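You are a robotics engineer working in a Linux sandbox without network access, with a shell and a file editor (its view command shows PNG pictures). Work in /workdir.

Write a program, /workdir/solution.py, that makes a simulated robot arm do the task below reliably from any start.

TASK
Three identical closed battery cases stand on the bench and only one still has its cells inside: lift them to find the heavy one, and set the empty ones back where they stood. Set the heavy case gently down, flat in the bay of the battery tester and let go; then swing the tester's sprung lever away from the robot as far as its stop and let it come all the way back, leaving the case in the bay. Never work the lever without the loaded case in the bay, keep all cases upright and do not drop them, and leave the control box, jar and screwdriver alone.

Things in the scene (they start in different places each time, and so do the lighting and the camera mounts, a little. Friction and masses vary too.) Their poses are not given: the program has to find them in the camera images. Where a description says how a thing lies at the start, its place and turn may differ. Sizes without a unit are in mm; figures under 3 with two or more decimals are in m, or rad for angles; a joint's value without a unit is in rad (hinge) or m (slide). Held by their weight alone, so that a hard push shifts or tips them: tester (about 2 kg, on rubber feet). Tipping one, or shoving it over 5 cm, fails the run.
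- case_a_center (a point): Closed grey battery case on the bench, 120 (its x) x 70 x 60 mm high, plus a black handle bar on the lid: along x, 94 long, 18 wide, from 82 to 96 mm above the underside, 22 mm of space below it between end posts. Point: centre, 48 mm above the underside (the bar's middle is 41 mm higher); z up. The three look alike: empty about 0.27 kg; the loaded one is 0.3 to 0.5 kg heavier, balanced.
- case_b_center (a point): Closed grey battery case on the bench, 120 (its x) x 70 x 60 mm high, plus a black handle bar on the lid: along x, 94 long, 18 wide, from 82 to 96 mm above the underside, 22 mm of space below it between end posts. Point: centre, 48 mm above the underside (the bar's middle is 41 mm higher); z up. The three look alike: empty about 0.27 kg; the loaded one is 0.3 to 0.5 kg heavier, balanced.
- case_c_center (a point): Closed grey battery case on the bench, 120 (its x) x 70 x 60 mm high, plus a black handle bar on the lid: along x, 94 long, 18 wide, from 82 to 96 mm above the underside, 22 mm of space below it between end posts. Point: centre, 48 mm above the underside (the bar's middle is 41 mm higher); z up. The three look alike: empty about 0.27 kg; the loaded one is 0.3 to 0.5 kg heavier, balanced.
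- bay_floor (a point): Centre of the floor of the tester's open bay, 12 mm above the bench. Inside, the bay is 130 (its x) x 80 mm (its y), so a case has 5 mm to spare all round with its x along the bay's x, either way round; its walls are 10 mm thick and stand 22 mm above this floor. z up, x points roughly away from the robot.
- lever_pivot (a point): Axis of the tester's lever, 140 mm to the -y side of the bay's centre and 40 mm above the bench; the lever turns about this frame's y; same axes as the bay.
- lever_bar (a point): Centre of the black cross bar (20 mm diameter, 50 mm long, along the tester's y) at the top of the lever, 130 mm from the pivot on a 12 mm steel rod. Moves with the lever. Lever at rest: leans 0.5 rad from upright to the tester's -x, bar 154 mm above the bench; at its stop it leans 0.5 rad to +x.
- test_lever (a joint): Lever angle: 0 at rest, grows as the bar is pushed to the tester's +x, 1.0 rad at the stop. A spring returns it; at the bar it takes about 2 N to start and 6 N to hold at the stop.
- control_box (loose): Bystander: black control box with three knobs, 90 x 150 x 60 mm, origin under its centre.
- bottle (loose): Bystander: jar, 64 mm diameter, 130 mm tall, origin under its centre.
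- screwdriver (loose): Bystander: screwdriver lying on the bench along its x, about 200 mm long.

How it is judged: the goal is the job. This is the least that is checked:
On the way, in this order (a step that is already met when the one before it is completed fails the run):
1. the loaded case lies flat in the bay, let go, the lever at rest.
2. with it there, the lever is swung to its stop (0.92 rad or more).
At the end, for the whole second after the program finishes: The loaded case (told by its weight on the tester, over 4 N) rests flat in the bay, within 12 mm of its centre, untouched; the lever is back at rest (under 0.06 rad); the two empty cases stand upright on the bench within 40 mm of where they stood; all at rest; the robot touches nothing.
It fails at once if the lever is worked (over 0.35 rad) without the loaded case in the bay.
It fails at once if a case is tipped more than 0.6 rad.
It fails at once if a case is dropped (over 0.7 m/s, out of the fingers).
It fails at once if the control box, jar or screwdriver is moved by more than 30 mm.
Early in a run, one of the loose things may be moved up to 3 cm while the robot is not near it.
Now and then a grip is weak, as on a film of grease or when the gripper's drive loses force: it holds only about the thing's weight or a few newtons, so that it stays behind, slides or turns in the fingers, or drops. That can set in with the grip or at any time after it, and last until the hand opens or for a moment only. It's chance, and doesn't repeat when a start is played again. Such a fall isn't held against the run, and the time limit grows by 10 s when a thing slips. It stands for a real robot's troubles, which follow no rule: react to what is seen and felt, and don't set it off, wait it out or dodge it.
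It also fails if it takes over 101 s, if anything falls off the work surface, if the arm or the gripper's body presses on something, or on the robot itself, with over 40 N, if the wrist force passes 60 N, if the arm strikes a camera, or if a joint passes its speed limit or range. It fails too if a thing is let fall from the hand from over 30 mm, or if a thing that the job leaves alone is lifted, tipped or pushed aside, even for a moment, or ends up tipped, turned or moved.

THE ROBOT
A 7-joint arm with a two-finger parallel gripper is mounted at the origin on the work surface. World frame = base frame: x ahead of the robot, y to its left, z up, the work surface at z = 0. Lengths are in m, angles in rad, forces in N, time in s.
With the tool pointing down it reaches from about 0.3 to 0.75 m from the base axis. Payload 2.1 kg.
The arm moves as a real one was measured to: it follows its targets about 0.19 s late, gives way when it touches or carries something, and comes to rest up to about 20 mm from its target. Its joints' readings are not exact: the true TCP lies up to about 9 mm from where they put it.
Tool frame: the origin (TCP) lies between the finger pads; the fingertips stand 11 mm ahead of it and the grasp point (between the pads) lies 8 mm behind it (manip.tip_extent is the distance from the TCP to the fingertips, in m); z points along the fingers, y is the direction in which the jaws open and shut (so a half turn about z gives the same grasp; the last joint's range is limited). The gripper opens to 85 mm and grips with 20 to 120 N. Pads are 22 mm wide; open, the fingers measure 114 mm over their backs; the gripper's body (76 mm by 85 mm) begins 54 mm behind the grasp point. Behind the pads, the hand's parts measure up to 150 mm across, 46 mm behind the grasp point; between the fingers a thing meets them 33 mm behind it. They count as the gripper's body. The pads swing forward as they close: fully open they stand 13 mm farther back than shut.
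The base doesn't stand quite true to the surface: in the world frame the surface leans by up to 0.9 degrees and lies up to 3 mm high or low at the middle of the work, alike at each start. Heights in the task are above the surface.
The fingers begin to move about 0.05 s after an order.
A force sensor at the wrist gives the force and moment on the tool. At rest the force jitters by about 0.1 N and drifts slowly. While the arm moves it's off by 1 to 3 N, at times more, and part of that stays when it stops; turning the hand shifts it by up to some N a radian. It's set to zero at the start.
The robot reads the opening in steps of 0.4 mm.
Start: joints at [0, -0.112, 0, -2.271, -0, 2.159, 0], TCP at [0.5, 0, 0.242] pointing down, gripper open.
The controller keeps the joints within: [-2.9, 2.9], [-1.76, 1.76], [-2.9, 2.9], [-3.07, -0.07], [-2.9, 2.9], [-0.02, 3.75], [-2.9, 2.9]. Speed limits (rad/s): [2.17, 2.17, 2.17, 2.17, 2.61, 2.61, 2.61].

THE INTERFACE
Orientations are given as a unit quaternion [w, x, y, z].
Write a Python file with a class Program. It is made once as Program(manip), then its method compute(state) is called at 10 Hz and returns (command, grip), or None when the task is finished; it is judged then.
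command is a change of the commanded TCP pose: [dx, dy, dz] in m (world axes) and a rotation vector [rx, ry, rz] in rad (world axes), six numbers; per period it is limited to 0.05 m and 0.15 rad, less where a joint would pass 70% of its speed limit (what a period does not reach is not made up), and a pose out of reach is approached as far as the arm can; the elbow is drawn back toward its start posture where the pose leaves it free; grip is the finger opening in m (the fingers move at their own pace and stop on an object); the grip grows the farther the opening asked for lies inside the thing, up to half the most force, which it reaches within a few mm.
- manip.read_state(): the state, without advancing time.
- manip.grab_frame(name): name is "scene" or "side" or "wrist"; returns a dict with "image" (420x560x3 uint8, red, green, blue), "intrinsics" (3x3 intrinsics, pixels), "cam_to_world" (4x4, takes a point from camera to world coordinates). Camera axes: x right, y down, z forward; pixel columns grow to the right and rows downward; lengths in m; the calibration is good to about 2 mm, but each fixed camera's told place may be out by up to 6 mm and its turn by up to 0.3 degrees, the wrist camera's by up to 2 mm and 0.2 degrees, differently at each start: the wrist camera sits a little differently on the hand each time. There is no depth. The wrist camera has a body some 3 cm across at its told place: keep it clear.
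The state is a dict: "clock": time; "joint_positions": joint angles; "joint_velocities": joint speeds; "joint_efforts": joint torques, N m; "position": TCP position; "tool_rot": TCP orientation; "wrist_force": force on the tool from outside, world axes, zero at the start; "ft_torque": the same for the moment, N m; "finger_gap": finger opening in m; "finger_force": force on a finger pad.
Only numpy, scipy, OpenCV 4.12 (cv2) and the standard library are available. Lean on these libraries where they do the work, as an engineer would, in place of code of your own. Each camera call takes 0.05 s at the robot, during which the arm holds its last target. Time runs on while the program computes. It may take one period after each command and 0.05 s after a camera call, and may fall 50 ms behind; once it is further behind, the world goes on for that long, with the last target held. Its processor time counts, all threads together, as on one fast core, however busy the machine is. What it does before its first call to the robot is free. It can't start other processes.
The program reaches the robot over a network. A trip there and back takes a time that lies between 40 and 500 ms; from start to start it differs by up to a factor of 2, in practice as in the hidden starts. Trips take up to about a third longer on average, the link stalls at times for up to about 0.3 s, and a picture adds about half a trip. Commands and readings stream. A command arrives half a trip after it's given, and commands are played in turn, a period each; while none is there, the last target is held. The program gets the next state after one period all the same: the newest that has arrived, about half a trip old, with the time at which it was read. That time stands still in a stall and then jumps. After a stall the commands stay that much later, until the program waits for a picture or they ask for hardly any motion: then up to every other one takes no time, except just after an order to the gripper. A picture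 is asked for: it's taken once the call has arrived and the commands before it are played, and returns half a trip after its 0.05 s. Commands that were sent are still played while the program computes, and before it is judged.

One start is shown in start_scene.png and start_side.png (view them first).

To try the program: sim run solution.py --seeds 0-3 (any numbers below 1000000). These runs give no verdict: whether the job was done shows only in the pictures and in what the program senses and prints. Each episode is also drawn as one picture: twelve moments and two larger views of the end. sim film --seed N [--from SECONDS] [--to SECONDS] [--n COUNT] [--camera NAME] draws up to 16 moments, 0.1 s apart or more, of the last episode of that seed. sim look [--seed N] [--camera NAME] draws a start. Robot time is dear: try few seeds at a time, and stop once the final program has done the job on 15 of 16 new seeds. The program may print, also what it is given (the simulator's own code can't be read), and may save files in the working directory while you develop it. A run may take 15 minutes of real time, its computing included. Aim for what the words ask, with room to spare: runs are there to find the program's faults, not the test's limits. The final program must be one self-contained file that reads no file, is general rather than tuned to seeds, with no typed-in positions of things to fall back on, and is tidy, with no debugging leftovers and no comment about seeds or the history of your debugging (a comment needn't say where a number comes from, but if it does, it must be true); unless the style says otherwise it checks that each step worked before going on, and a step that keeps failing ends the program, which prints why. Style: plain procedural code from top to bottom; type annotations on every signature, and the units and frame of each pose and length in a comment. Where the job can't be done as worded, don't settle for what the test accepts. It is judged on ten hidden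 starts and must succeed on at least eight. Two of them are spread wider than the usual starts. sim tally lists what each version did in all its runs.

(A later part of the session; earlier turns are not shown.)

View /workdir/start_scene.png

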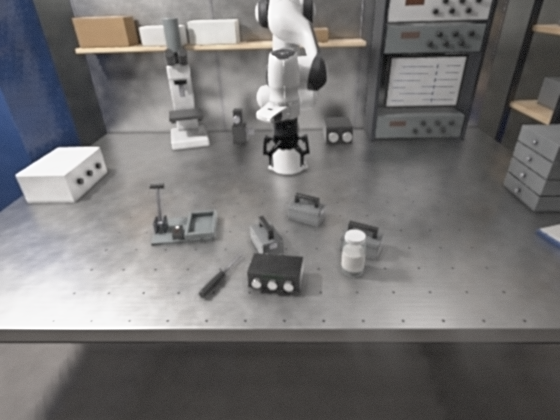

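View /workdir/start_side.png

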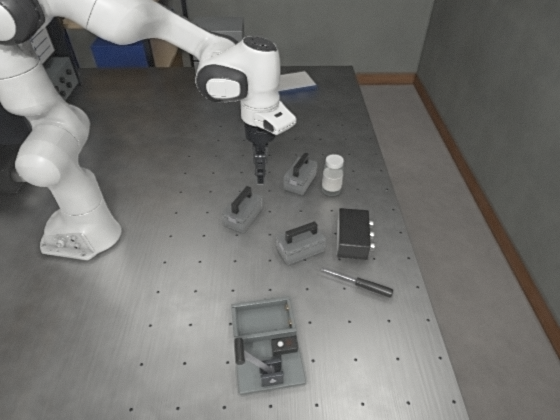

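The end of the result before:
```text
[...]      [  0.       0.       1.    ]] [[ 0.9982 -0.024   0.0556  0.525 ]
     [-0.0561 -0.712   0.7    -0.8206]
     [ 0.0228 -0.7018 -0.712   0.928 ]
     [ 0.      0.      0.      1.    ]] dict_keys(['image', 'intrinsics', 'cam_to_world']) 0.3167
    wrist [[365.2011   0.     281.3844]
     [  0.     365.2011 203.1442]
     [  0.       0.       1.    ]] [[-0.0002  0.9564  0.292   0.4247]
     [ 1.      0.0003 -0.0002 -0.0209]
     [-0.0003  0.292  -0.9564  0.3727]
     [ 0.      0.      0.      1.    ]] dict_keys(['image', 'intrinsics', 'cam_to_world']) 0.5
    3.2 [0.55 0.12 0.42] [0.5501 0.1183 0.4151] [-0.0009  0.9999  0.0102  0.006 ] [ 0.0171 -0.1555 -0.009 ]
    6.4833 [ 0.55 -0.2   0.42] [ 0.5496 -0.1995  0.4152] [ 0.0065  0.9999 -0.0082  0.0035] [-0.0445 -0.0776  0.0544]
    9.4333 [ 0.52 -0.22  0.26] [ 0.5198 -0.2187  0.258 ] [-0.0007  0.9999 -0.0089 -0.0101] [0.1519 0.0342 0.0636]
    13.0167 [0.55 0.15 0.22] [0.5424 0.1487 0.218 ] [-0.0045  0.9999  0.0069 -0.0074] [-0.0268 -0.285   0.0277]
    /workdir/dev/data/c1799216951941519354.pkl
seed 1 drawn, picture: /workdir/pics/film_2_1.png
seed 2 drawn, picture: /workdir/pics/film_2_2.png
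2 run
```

```bash
cd /workdir; cat > dev/show.py <<'E'
import pickle,sys,cv2,numpy as np
from scipy.spatial.transform import Rotation as R
np.set_printoptions(precision=4,suppress=True,linewidth=200)
log,fr=pickle.load(open(sys.argv[1],'rb'))
ims=[f['image'][...,::-1] for n,f,s in fr]
for n,f,s in fr:
    if n=='wrist':
        T=np.eye(4);T[:3,:3]=R.from_quat(s['tool_rot'],scalar_first=True).as_matrix();T[:3,3]=s['position']
        print((np.linalg.inv(T)@f['cam_to_world'])[:3].ravel())
while len(ims)%3: ims.append(ims[0]*0)
cv2.imwrite('m.png',np.vstack([np.hstack(ims[i:i+3]) for i in range(0,len(ims),3)]))
if len(sys.argv)>2:
  for st,r,c in log: print(round(st['clock'],2),c,st['position'],R.from_quat(st['tool_rot'],scalar_first=True).__mul__(R.from_rotvec([np.pi,0,0])).as_rotvec(),st['wrist_force'])
E
python3 dev/show.py dev/data/c1799216948622007342.pkl 1
```

View /workdir/m.png

```text
[-0.0002  0.9552  0.2959 -0.0753 -1.     -0.0003  0.0002  0.0209  0.0003 -0.2959  0.9552 -0.1321]
[-0.0002  0.9552  0.296  -0.0753 -1.     -0.0003  0.0003  0.0209  0.0003 -0.296   0.9552 -0.1321]
[-0.0001  0.9552  0.2958 -0.0753 -1.     -0.0003  0.0006  0.0209  0.0006 -0.2958  0.9552 -0.1321]
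[-0.0002  0.9552  0.2959 -0.0753 -1.     -0.0003  0.0004  0.0209  0.0005 -0.2959  0.9552 -0.1321]
[-0.0003  0.9552  0.2958 -0.0753 -1.     -0.0002 -0.0003  0.0208 -0.0002 -0.2958  0.9552 -0.1321]
0.0 [0.5001 0.0015 0.2426] [0.4995 0.     0.2403] [0.     0.0041 0.    ] [0. 0. 0.]
0.64 [0.5019 0.0058 0.249 ] [ 0.4995 -0.      0.2403] [-0.      0.0041  0.    ] [-0.0309  0.0743  0.0782]
0.74 [0.5047 0.0125 0.259 ] [0.4995 0.     0.2403] [-0.      0.0041  0.    ] [-0.0136 -0.1129  0.106 ]
0.84 [0.5083 0.021  0.2718] [0.4995 0.     0.2403] [-0.      0.0041  0.    ] [ 0.0951 -0.0283  0.1254]
0.94 [0.5126 0.0311 0.2869] [0.4998 0.0006 0.2407] [-0.      0.0032  0.0013] [-0.4779 -0.0163 -0.7063]
1.04 [0.5172 0.0422 0.3035] [0.5025 0.0036 0.2443] [-0.0002 -0.0022  0.0071] [-0.3659 -0.8235 -0.3402]
1.14 [0.5222 0.054  0.3212] [0.5061 0.0096 0.2526] [-0.0008 -0.0043  0.0137] [-0.8221 -0.4686 -1.4524]
1.24 [0.5273 0.066  0.3391] [0.5104 0.0185 0.2652] [-0.0016 -0.0055  0.0169] [-0.1289 -0.3494 -0.8472]
1.34 [0.5322 0.0778 0.3567] [0.5151 0.0292 0.281 ] [-0.0026 -0.0071  0.0186] [ 0.5592 -0.1618 -0.0096]
1.44 [0.5369 0.0889 0.3734] [0.5195 0.041  0.299 ] [-0.0034 -0.0093  0.0196] [ 1.4425  0.419  -0.9682]
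1.53 [0.5411 0.099  0.3885] [0.5228 0.052  0.3167] [-0.004  -0.0121  0.0201] [-0.1635  0.5113 -0.0718]
1.64 [0.5447 0.1075 0.4013] [0.526  0.0648 0.3382] [-0.0044 -0.016   0.0204] [-0.6495  1.3005 -0.5115]
1.74 [0.5475 0.1142 0.4113] [0.5291 0.0762 0.3573] [-0.0043 -0.019   0.0204] [-0.7121  0.3097 -0.3056]
1.83 [0.5494 0.1185 0.4177] [0.5323 0.0862 0.3731] [-0.0036 -0.0207  0.0204] [0.0126 0.4574 1.258 ]
1.94 [0.55 0.12 0.42] [0.5365 0.0968 0.3889] [-0.0024 -0.021   0.0203] [0.9905 1.0636 0.1314]
2.04 [0.55 0.12 0.42] [0.5403 0.105  0.4005] [-0.0011 -0.0202  0.0202] [-0.2419  0.6139  0.5278]
2.14 [0.55 0.12 0.42] [0.5438 0.1113 0.4089] [ 0.0003 -0.019   0.0201] [0.1329 1.33   0.2999]
2.24 [0.55 0.12 0.42] [0.5466 0.1151 0.414 ] [ 0.0013 -0.0177  0.02  ] [0.7483 0.6562 0.4089]
2.34 [0.55 0.12 0.42] [0.5485 0.1168 0.4158] [ 0.0018 -0.0162  0.0199] [-0.0234  0.4605  0.2392]
2.43 [0.55 0.12 0.42] [0.5495 0.1172 0.4157] [ 0.0019 -0.0144  0.0198] [-0.1535  0.0521  0.0164]
2.54 [0.55 0.12 0.42] [0.5501 0.1173 0.4151] [ 0.0018 -0.0127  0.0199] [-0.0644  0.2933 -0.1977]
2.64 [0.55 0.12 0.42] [0.5503 0.1175 0.4148] [ 0.0018 -0.012   0.02  ] [ 0.0885  0.26   -0.0223]
2.74 [0.55 0.12 0.42] [0.5502 0.1178 0.4148] [ 0.0018 -0.0118  0.0202] [-0.13   -0.0668 -0.1557]
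2.84 [0.55 0.12 0.42] [0.5502 0.1182 0.415 ] [ 0.0018 -0.0119  0.0205] [-0.072   0.2494 -0.1017]
2.94 [0.55 0.12 0.42] [0.5501 0.1184 0.4151] [ 0.0018 -0.012   0.0206] [-0.3189  0.1508 -0.0266]
3.04 [0.55 0.12 0.42] [0.5501 0.1184 0.4151] [ 0.0018 -0.012   0.0206] [-0.1704  0.0954 -0.2229]
3.14 [0.55 0.12 0.42] [0.5501 0.1184 0.4151] [ 0.0019 -0.012   0.0205] [-0.0981  0.1339 -0.1432]
3.24 [0.55   0.1174 0.42  ] [0.5501 0.1183 0.4151] [ 0.0019 -0.012   0.0204] [-0.1366  0.2142  0.0443]
3.54 [0.55   0.1101 0.42  ] [0.5501 0.1184 0.4151] [ 0.0019 -0.0119  0.0205] [-0.1558  0.1529 -0.26  ]
3.64 [0.55   0.0986 0.42  ] [0.5501 0.1183 0.4151] [ 0.0019 -0.0119  0.0205] [ 0.1199  0.3726 -0.195 ]
3.74 [0.55   0.0834 0.42  ] [0.5503 0.1176 0.4151] [ 0.0019 -0.0118  0.0191] [ 0.1233  0.7448 -0.1165]
3.84 [0.55   0.0652 0.42  ] [0.5508 0.1146 0.4151] [ 0.0018 -0.0113  0.0137] [-0.1868  0.9415 -0.1488]
3.93 [0.55   0.0444 0.42  ] [0.5517 0.1088 0.415 ] [ 0.0017 -0.0106  0.0032] [-0.6997  0.9392 -0.8391]
4.03 [0.55   0.0217 0.42  ] [0.5533 0.099  0.4149] [ 0.0015 -0.0095 -0.009 ] [-0.1535  1.4681 -0.3567]
4.14 [ 0.55   -0.0024  0.42  ] [0.5554 0.0837 0.4148] [ 0.0012 -0.0082 -0.0143] [0.2792 1.5446 0.4252]
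4.24 [ 0.55   -0.0274  0.42  ] [0.5576 0.065  0.4147] [ 0.0009 -0.0071 -0.0166] [ 0.1071  0.7476 -0.2348]
4.33 [ 0.55   -0.0526  0.42  ] [0.5594 0.0447 0.4147] [ 0.0008 -0.0063 -0.0181] [0.0233 0.3219 0.5775]
4.44 [ 0.55   -0.0776  0.42  ] [0.5606 0.0184 0.4149] [ 0.0006 -0.0059 -0.0194] [0.0937 0.1567 0.5671]
4.54 [ 0.55   -0.1017  0.42  ] [ 0.5608 -0.0071  0.415 ] [ 0.0006 -0.0061 -0.0203] [0.8599 0.3799 0.7538]
4.64 [ 0.55   -0.1244  0.42  ] [ 0.5598 -0.0329  0.415 ] [ 0.0005 -0.0061 -0.0208] [1.2173 0.0176 0.2587]
4.74 [ 0.55   -0.1452  0.42  ] [ 0.5577 -0.0585  0.415 ] [ 0.0004 -0.0061 -0.0211] [1.0008 0.188  0.0619]
4.84 [ 0.55   -0.1634  0.42  ] [ 0.5546 -0.0833  0.415 ] [ 0.0002 -0.0061 -0.0211] [ 0.5732  0.3133 -0.0532]
4.93 [ 0.55   -0.1786  0.42  ] [ 0.5511 -0.1048  0.4151] [ 0.     -0.0064 -0.0209] [-0.3946 -0.107  -0.1125]
5.03 [ 0.55   -0.1901  0.42  ] [ 0.5483 -0.1269  0.4156] [-0.0012 -0.0081 -0.0207] [-0.5734 -0.4541  0.4638]
5.14 [ 0.55   -0.1974  0.42  ] [ 0.5469 -0.1486  0.4161] [-0.004  -0.0102 -0.0203] [ 0.1629 -0.5067  0.4877]
5.23 [ 0.55 -0.2   0.42] [ 0.5468 -0.1648  0.416 ] [-0.007  -0.0113 -0.02  ] [ 0.1759  0.6234 -0.2399]
5.33 [ 0.55 -0.2   0.42] [ 0.547  -0.1795  0.4154] [-0.0102 -0.0106 -0.0196] [-0.4906 -0.5926 -0.0522]
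5.44 [ 0.55 -0.2   0.42] [ 0.5474 -0.1911  0.4148] [-0.0128 -0.0089 -0.0193] [ 0.2275 -0.4799 -0.1191]
5.54 [ 0.55 -0.2   0.42] [ 0.548  -0.1976  0.4144] [-0.0143 -0.0074 -0.0193] [ 0.5513 -0.3574  0.2688]
5.64 [ 0.55 -0.2   0.42] [ 0.5485 -0.2003  0.4144] [-0.0151 -0.0064 -0.0193] [ 0.1312 -0.1072 -0.219 ]
5.74 [ 0.55 -0.2   0.42] [ 0.549  -0.2007  0.4146] [-0.0154 -0.006  -0.0191] [-0.141   0.1795 -0.0028]
5.84 [ 0.55 -0.2   0.42] [ 0.5493 -0.2002  0.4149] [-0.0153 -0.0061 -0.018 ] [0.1501 0.0328 0.0452]
5.94 [ 0.55 -0.2   0.42] [ 0.5495 -0.1997  0.4152] [-0.015  -0.0063 -0.0171] [-0.1932  0.294   0.0704]
6.04 [ 0.55 -0.2   0.42] [ 0.5496 -0.1995  0.4153] [-0.0147 -0.0065 -0.0167] [-0.0997  0.0926  0.0622]
6.13 [ 0.55 -0.2   0.42] [ 0.5496 -0.1995  0.4153] [-0.0143 -0.0066 -0.0167] [-0.0182  0.2593 -0.0257]
6.24 [ 0.55 -0.2   0.42] [ 0.5496 -0.1996  0.4153] [-0.014  -0.0066 -0.0167] [-0.1781  0.0959 -0.0063]
6.33 [ 0.55 -0.2   0.42] [ 0.5496 -0.1996  0.4153] [-0.0137 -0.0067 -0.0167] [-0.3796  0.3838 -0.0759]
6.43 [ 0.55 -0.2   0.42] [ 0.5496 -0.1995  0.4152] [-0.0133 -0.0068 -0.0166] [-0.0665  0.43    0.0869]
6.54 [ 0.5494 -0.2004  0.4169] [ 0.5496 -0.1994  0.4152] [-0.013  -0.0069 -0.0164] [-0.2905  0.1835 -0.0161]
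7.22 [ 0.5478 -0.2015  0.4081] [ 0.5497 -0.1994  0.4152] [-0.0122 -0.0072 -0.0161] [0.0045 0.1273 0.0148]
7.32 [ 0.5453 -0.2031  0.395 ] [ 0.5497 -0.1994  0.4152] [-0.0122 -0.0072 -0.0161] [-0.0773  0.1273  0.2131]
7.42 [ 0.5422 -0.2052  0.3785] [ 0.5497 -0.1995  0.4149] [-0.012  -0.0068 -0.0162] [-0.2784  0.1624  0.2009]
7.53 [ 0.5387 -0.2075  0.3598] [ 0.5495 -0.2001  0.4129] [-0.0109 -0.0032 -0.0174] [-0.0853  0.0527  0.9597]
7.62 [ 0.535 -0.21   0.34 ] [ 0.5472 -0.201   0.4061] [-0.0074  0.0067 -0.0185] [-0.3898  0.2647  0.938 ]
7.72 [ 0.5313 -0.2125  0.3202] [ 0.5458 -0.2032  0.3937] [-0.0054  0.0118 -0.0191] [ 0.3448 -0.0588  1.2785]
7.82 [ 0.5278 -0.2148  0.3015] [ 0.5444 -0.2059  0.3778] [-0.0043  0.0146 -0.0194] [-0.6245  0.3476  1.9101]
7.92 [ 0.5247 -0.2169  0.285 ] [ 0.5419 -0.2094  0.3559] [-0.003   0.0176 -0.0197] [-0.0056 -0.4641  0.8331]
8.03 [ 0.5222 -0.2185  0.2719] [ 0.5386 -0.2123  0.3349] [-0.002   0.0198 -0.0198] [-0.2028  1.1069  0.3476]
8.12 [ 0.5206 -0.2196  0.2631] [ 0.5346 -0.2147  0.3146] [-0.0013  0.0212 -0.0198] [ 0.7775  0.0136 -0.2589]
8.22 [ 0.52 -0.22  0.26] [ 0.5302 -0.2166  0.2962] [-0.0008  0.0219 -0.0196] [-0.1803  0.2229 -0.5661]
8.32 [ 0.52 -0.22  0.26] [ 0.526  -0.218   0.2806] [-0.0005  0.0223 -0.0194] [-0.4598  0.3814 -0.5163]
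8.43 [ 0.52 -0.22  0.26] [ 0.5224 -0.2189  0.2687] [-0.0002  0.0225 -0.0192] [-0.0448 -0.1346 -0.525 ]
8.52 [ 0.52 -0.22  0.26] [ 0.5201 -0.2192  0.2618] [ 0.0002  0.0229 -0.0191] [-0.538   0.1188 -0.5728]
8.62 [ 0.52 -0.22  0.26] [ 0.519  -0.2192  0.2583] [ 0.0004  0.0228 -0.019 ] [ 0.0727  0.1433 -0.3327]
8.72 [ 0.52 -0.22  0.26] [ 0.5192 -0.2191  0.258 ] [ 0.0003  0.022  -0.0187] [-0.1149  0.1085  0.0195]
8.82 [ 0.52 -0.22  0.26] [ 0.5196 -0.2189  0.2581] [ 0.0002  0.0209 -0.0181] [ 0.0418 -0.001   0.1205]
8.93 [ 0.52 -0.22  0.26] [ 0.5197 -0.2187  0.2581] [ 0.0003  0.0206 -0.0179] [-0.1619  0.1041  0.0635]
9.03 [ 0.52 -0.22  0.26] [ 0.5197 -0.2187  0.2581] [ 0.0005  0.0205 -0.0178] [0.0431 0.1083 0.0778]
9.12 [ 0.52 -0.22  0.26] [ 0.5197 -0.2187  0.2581] [ 0.0006  0.0204 -0.0179] [-0.0092  0.0522  0.1634]
9.22 [ 0.52 -0.22  0.26] [ 0.5197 -0.2187  0.2581] [ 0.0008  0.0203 -0.0179] [0.1206 0.1278 0.0857]
9.32 [ 0.52 -0.22  0.26] [ 0.5198 -0.2187  0.258 ] [ 0.001   0.0202 -0.0179] [-0.1093  0.1345  0.169 ]
9.43 [ 0.52 -0.22  0.26] [ 0.5198 -0.2187  0.258 ] [ 0.0012  0.0202 -0.0179] [-0.1372  0.2096  0.0467]
9.53 [ 0.5202 -0.2178  0.2598] [ 0.5198 -0.2187  0.258 ] [ 0.0013  0.0201 -0.0178] [-0.0599 -0.0199  0.0739]
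9.82 [ 0.5207 -0.2114  0.2591] [ 0.5198 -0.2186  0.258 ] [ 0.0017  0.02   -0.0178] [0.0448 0.1461 0.1514]
9.92 [ 0.5215 -0.2012  0.258 ] [ 0.5198 -0.2186  0.258 ] [ 0.0018  0.0199 -0.0178] [-0.1092 -0.13    0.0407]
10.02 [ 0.5226 -0.1878  0.2565] [ 0.5201 -0.218   0.258 ] [ 0.0019  0.0199 -0.0166] [-0.1182 -0.1064 -0.0242]
10.12 [ 0.5239 -0.1714  0.2547] [ 0.5209 -0.2155  0.2577] [ 0.0023  0.0201 -0.012 ] [-0.0027 -0.698   0.4325]
10.21 [ 0.5255 -0.1524  0.2527] [ 0.5223 -0.2106  0.2565] [ 0.0031  0.0207 -0.003 ] [ 0.0751 -0.8097  0.693 ]
10.32 [ 0.5272 -0.1315  0.2504] [ 0.5245 -0.2012  0.2539] [0.0047 0.022  0.0101] [ 0.5981 -1.2676  0.1723]
10.42 [ 0.529  -0.1088  0.248 ] [ 0.5265 -0.1887  0.2512] [0.0062 0.0231 0.0151] [-0.2268 -0.7952 -0.2453]
10.52 [ 0.531  -0.0849  0.2454] [ 0.5288 -0.172   0.2489] [0.0071 0.0238 0.0173] [ 0.3447 -1.7152 -0.419 ]
10.61 [ 0.533  -0.0602  0.2427] [ 0.5309 -0.1534  0.2471] [0.0074 0.0239 0.0186] [ 0.7792 -0.7742 -0.3594]
10.72 [ 0.535 -0.035  0.24 ] [ 0.5333 -0.1289  0.245 ] [0.0071 0.0237 0.0198] [-0.3192 -0.7527  0.4121]
10.82 [ 0.537  -0.0098  0.2373] [ 0.5352 -0.1048  0.2429] [0.0066 0.0234 0.0207] [-0.7915  0.5657 -0.0282]
10.92 [0.539  0.0149 0.2346] [ 0.5369 -0.0798  0.2405] [0.0058 0.0231 0.0213] [0.5335 0.2332 0.6475]
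11.02 [0.541  0.0388 0.232 ] [ 0.5385 -0.0544  0.238 ] [0.0051 0.0227 0.0216] [-0.332  -0.3771  0.2557]
11.11 [0.5428 0.0615 0.2296] [ 0.5396 -0.031   0.2357] [0.0046 0.0221 0.0217] [-0.0566 -0.2794  0.3687]
11.22 [0.5445 0.0824 0.2273] [ 0.5402 -0.0035  0.2339] [0.004  0.0206 0.0216] [0.2799 0.5947 0.1807]
11.32 [0.5461 0.1014 0.2253] [0.5401 0.0213 0.2331] [0.0037 0.0183 0.0212] [-0.0378  1.818   0.2918]
11.42 [0.5474 0.1178 0.2235] [0.5397 0.0449 0.2323] [0.0038 0.0156 0.0206] [ 0.7226  0.4471 -0.5888]
11.51 [0.5485 0.1312 0.222 ] [0.5389 0.0653 0.2305] [0.0046 0.0139 0.0199] [ 0.4529 -0.393  -0.4681]
11.62 [0.5493 0.1414 0.2209] [0.5375 0.0872 0.227 ] [0.0062 0.0135 0.019 ] [-0.9708  0.0154 -0.3224]
11.72 [0.5498 0.1478 0.2202] [0.5369 0.1051 0.2241] [0.0081 0.0142 0.018 ] [ 0.0761 -0.5376  0.0842]
11.82 [0.55 0.15 0.22] [0.5372 0.1206 0.222 ] [0.0104 0.0151 0.017 ] [0.2495 0.756  0.0445]
11.91 [0.55 0.15 0.22] [0.5381 0.132  0.2207] [0.0116 0.0157 0.0164] [-0.1958  0.8039  0.5235]
12.02 [0.55 0.15 0.22] [0.5393 0.1419 0.2194] [0.0122 0.016  0.016 ] [ 0.9747  0.1261 -0.1797]
12.12 [0.55 0.15 0.22] [0.5403 0.1475 0.2186] [0.0128 0.0163 0.0162] [ 0.3018  0.7334 -0.3099]
12.21 [0.55 0.15 0.22] [0.5409 0.15   0.2181] [0.0134 0.0165 0.0164] [0.0935 0.5614 0.1899]
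12.32 [0.55 0.15 0.22] [0.5414 0.1504 0.218 ] [0.0135 0.0164 0.0161] [ 0.0276  0.097  -0.028 ]
12.42 [0.55 0.15 0.22] [0.5419 0.1497 0.2181] [0.0131 0.0159 0.0149] [-0.0098 -0.2337  0.3325]
12.51 [0.55 0.15 0.22] [0.5421 0.1492 0.2182] [0.0126 0.0155 0.0139] [-0.0364  0.0977  0.4065]
12.61 [0.55 0.15 0.22] [0.5423 0.1489 0.2182] [0.012  0.0153 0.0136] [0.0083 0.2396 0.2546]
12.72 [0.55 0.15 0.22] [0.5423 0.1489 0.2181] [0.0113 0.0152 0.0137] [-0.1474  0.1695  0.3219]
12.82 [0.55 0.15 0.22] [0.5423 0.1489 0.2181] [0.0107 0.0151 0.0138] [0.0535 0.2448 0.1735]
12.92 [0.55 0.15 0.22] [0.5423 0.1489 0.2181] [0.0101 0.015  0.0139] [-0.1156  0.2044  0.3655]
13.02 [0.55 0.15 0.22] [0.5424 0.1488 0.2181] [0.0095 0.0148 0.0138] [ 0.0018 -0.0021  0.2066]
```

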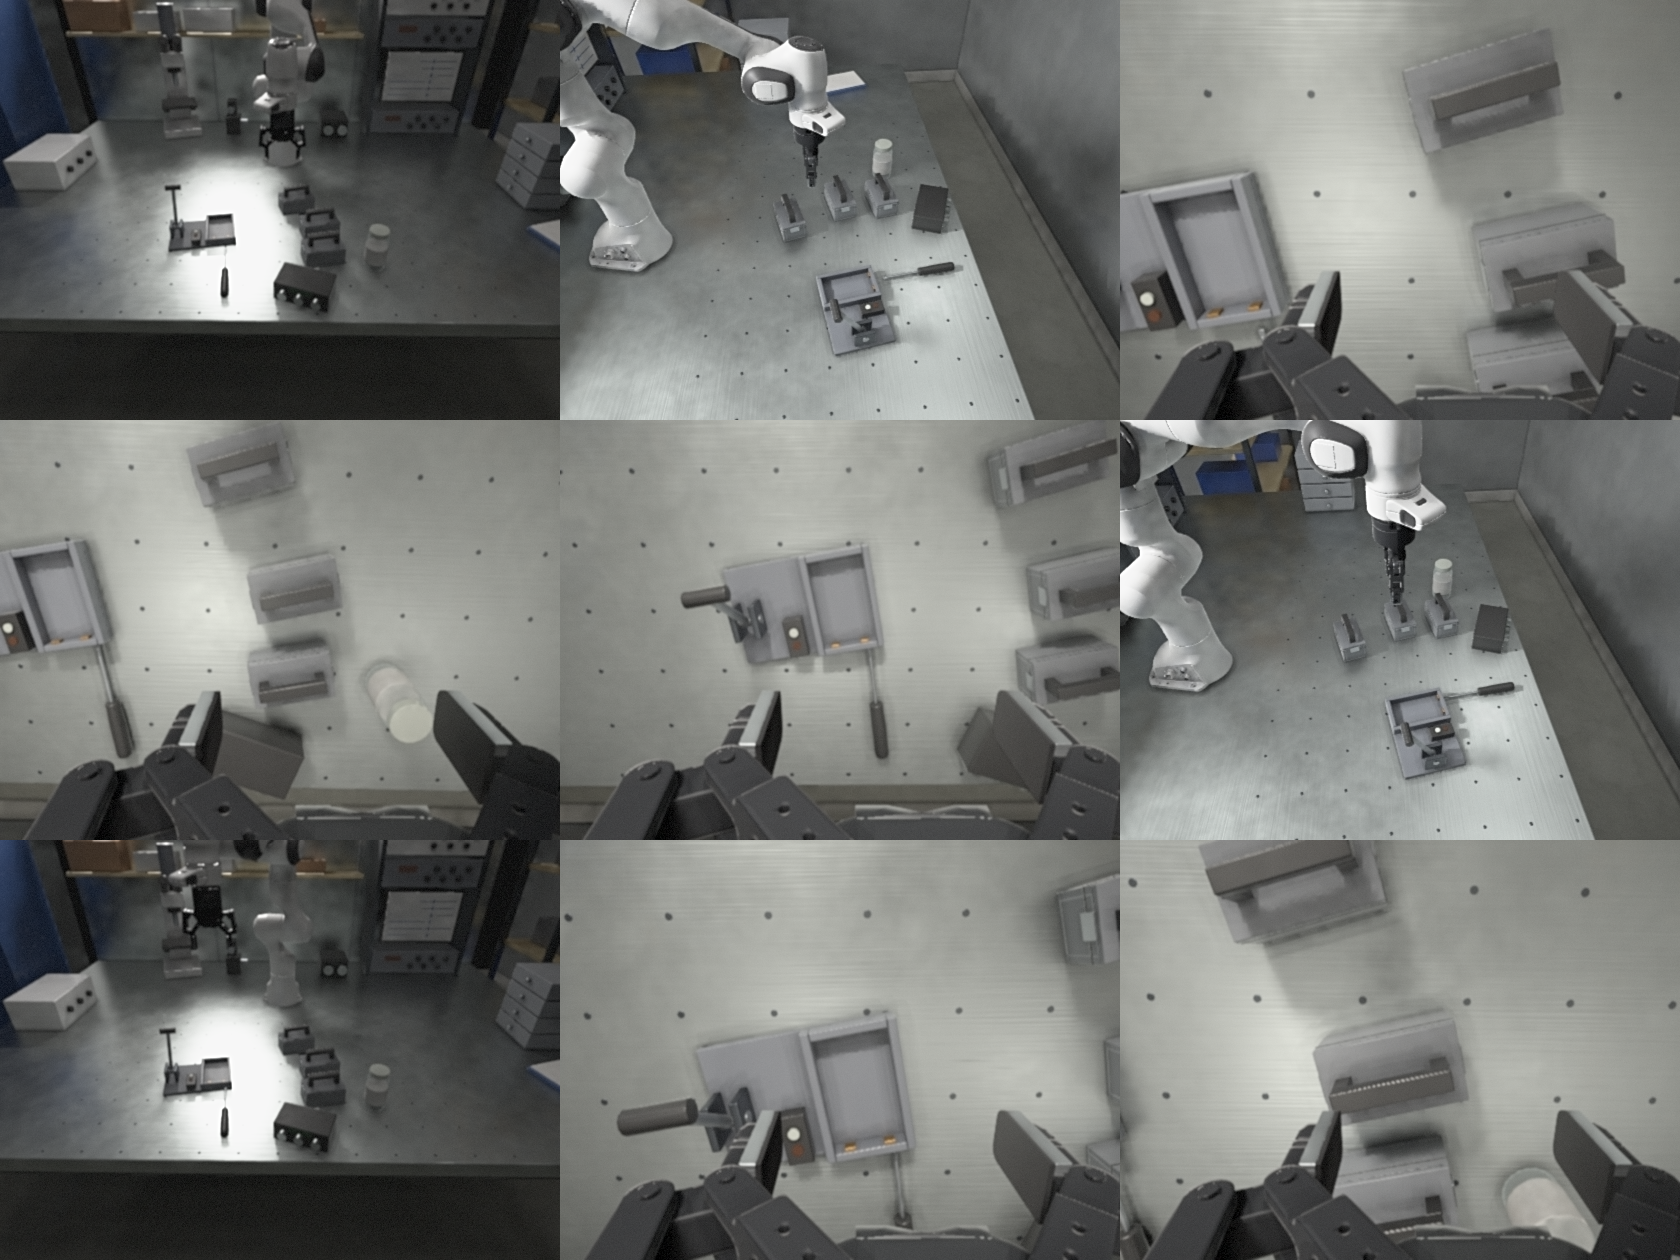

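```bash
cd /workdir; cat > dev/z.py <<'E'
import pickle,sys,cv2,numpy as np,glob
fs=sorted(glob.glob('dev/data/c*.pkl'))
out=[]
for fn in fs:
    log,fr=pickle.load(open(fn,'rb'))
    out.append(np.hstack([cv2.resize(fr[i][1]['image'][60:340,20:440,::-1],None,fx=2.2,fy=2.2,interpolation=cv2.INTER_CUBIC) for i in (7,8)]))
    from scipy.optimize import least_squares
    for i in (3,4,7):
        f=fr[i][1]; g=cv2.cvtColor(f['image'],cv2.COLOR_RGB2GRAY).astype(np.float32)
        d=np.log(cv2.GaussianBlur(g,(0,0),5)+5)-np.log(cv2.GaussianBlur(g,(0,0),1.2)+5)
        n,l,st,c=cv2.connectedComponentsWithStats((d>0.15).astype(np.uint8))
        c=c[(st[:,4]>8)&(st[:,4]<90)&(abs(st[:,2]-st[:,3])<3)&(st[:,2]<11)]
        K=f['intrinsics'];T=f['cam_to_world']
        def bp(c,k=0):
            r=np.c_[c,np.ones(len(c))]@np.linalg.inv(K).T; r[:,:2]*=1+k*(r[:,:2]**2).sum(1)[:,None]; r=r@T[:3,:3].T
            return (T[:3,3]-r*(T[2,3]/r[:,2])[:,None])[:,:2]
        P=bp(c); 
        if i==4 and fn==fs[0]: print(np.round(P,4))
        ph=np.angle(np.exp(2j*np.pi*P/0.1).mean(0))/2/np.pi*0.1
        G=np.round((P-ph)/0.1)*0.1+ph; ok=np.linalg.norm(G-P,axis=1)<0.012
        def res(k):
            p=bp(c[ok],k); H,_=cv2.findHomography(p,G[ok]); return (cv2.perspectiveTransform(p[None],H)[0]-G[ok]).ravel()
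        print(i,ok.sum(),len(ok),ph,[(k,round(res(k).std()*1e3,2)) for k in (-.04,-.02,0,.02,.04,.06,.08)])
cv2.imwrite('m.png',np.vstack(out))
E
python3 dev/z.py
```

View /workdir/m.png

```text
3 30 39 [ 0.03490998 -0.01628272] [(-0.04, np.float64(1.21)), (-0.02, np.float64(0.63)), (0, np.float64(0.23)), (0.02, np.float64(0.64)), (0.04, np.float64(1.2)), (0.06, np.float64(1.77)), (0.08, np.float64(2.33))]
[[ 4.2490e-01 -1.1440e-01]
 [ 4.1980e-01 -5.1720e-01]
 [ 4.2130e-01 -4.1590e-01]
 [ 4.2220e-01 -3.1490e-01]
 [ 4.2380e-01 -2.1430e-01]
 [ 4.1920e-01 -6.1720e-01]
 [ 5.2380e-01 -2.1540e-01]
 [ 5.2490e-01 -1.1520e-01]
 [ 5.2570e-01 -1.5200e-02]
 [ 5.2660e-01  8.3800e-02]
 [ 5.2000e-01 -6.2230e-01]
 [ 5.2130e-01 -5.1950e-01]
 [ 5.2210e-01 -4.1790e-01]
 [ 5.2290e-01 -3.1650e-01]
 [ 6.2200e-01 -6.2460e-01]
 [ 6.2280e-01 -5.2220e-01]
 [ 6.2590e-01 -1.1570e-01]
 [ 6.2640e-01 -1.5500e-02]
 [ 6.9470e-01 -1.8880e-01]
 [ 6.9920e-01  5.3100e-02]
 [ 6.9910e-01 -3.0770e-01]
 [ 7.2550e-01 -5.2370e-01]
 [ 7.2610e-01 -4.2120e-01]
 [ 7.2650e-01 -3.1950e-01]
 [ 7.2600e-01 -2.1770e-01]
 [ 7.2740e-01 -1.1660e-01]
 [ 7.2790e-01 -1.6300e-02]
 [ 7.2550e-01 -6.2740e-01]
 [ 8.0350e-01  2.7000e-03]
 [ 8.2920e-01 -2.1880e-01]
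 [ 8.3000e-01 -1.1740e-01]
 [ 8.3150e-01 -1.3500e-02]
 [ 8.3060e-01  1.3560e-01]
 [ 8.3010e-01  1.8400e-01]
 [ 8.2840e-01 -6.3000e-01]
 [ 8.2920e-01 -5.2650e-01]
 [ 8.8550e-01  1.7120e-01]
 [ 8.9590e-01 -4.6570e-01]
 [ 9.0380e-01  2.4290e-01]
 [ 9.0790e-01  2.2450e-01]
 [ 9.1300e-01 -5.8310e-01]
 [ 9.2480e-01  1.0000e-03]
 [ 9.3320e-01 -2.1990e-01]
 [ 9.3260e-01 -1.1800e-01]
 [ 1.0821e+00 -4.8000e-01]]
4 31 45 [ 0.02173775 -0.01701018] [(-0.04, np.float64(1.47)), (-0.02, np.float64(0.9)), (0, np.float64(0.49)), (0.02, np.float64(0.66)), (0.04, np.float64(1.17)), (0.06, np.float64(1.72)), (0.08, np.float64(2.29))]
7 20 28 [ 0.02924073 -0.01150721] [(-0.04, np.float64(0.89)), (-0.02, np.float64(0.44)), (0, np.float64(0.17)), (0.02, np.float64(0.53)), (0.04, np.float64(0.97)), (0.06, np.float64(1.4)), (0.08, np.float64(1.83))]
3 32 41 [ 0.0347141  -0.01243419] [(-0.04, np.float64(1.24)), (-0.02, np.float64(0.67)), (0, np.float64(0.22)), (0.02, np.float64(0.56)), (0.04, np.float64(1.11)), (0.06, np.float64(1.66)), (0.08, np.float64(2.2))]
4 30 71 [ 0.03163933 -0.01397904] [(-0.04, np.float64(1.65)), (-0.02, np.float64(0.95)), (0, np.float64(0.47)), (0.02, np.float64(0.78)), (0.04, np.float64(1.41)), (0.06, np.float64(2.07)), (0.08, np.float64(2.73))]
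7 16 55 [ 0.02878533 -0.00957543] [(-0.04, np.float64(1.3)), (-0.02, np.float64(0.99)), (0, np.float64(0.79)), (0.02, np.float64(0.8)), (0.04, np.float64(1.0)), (0.06, np.float64(1.3)), (0.08, np.float64(1.64))]
```

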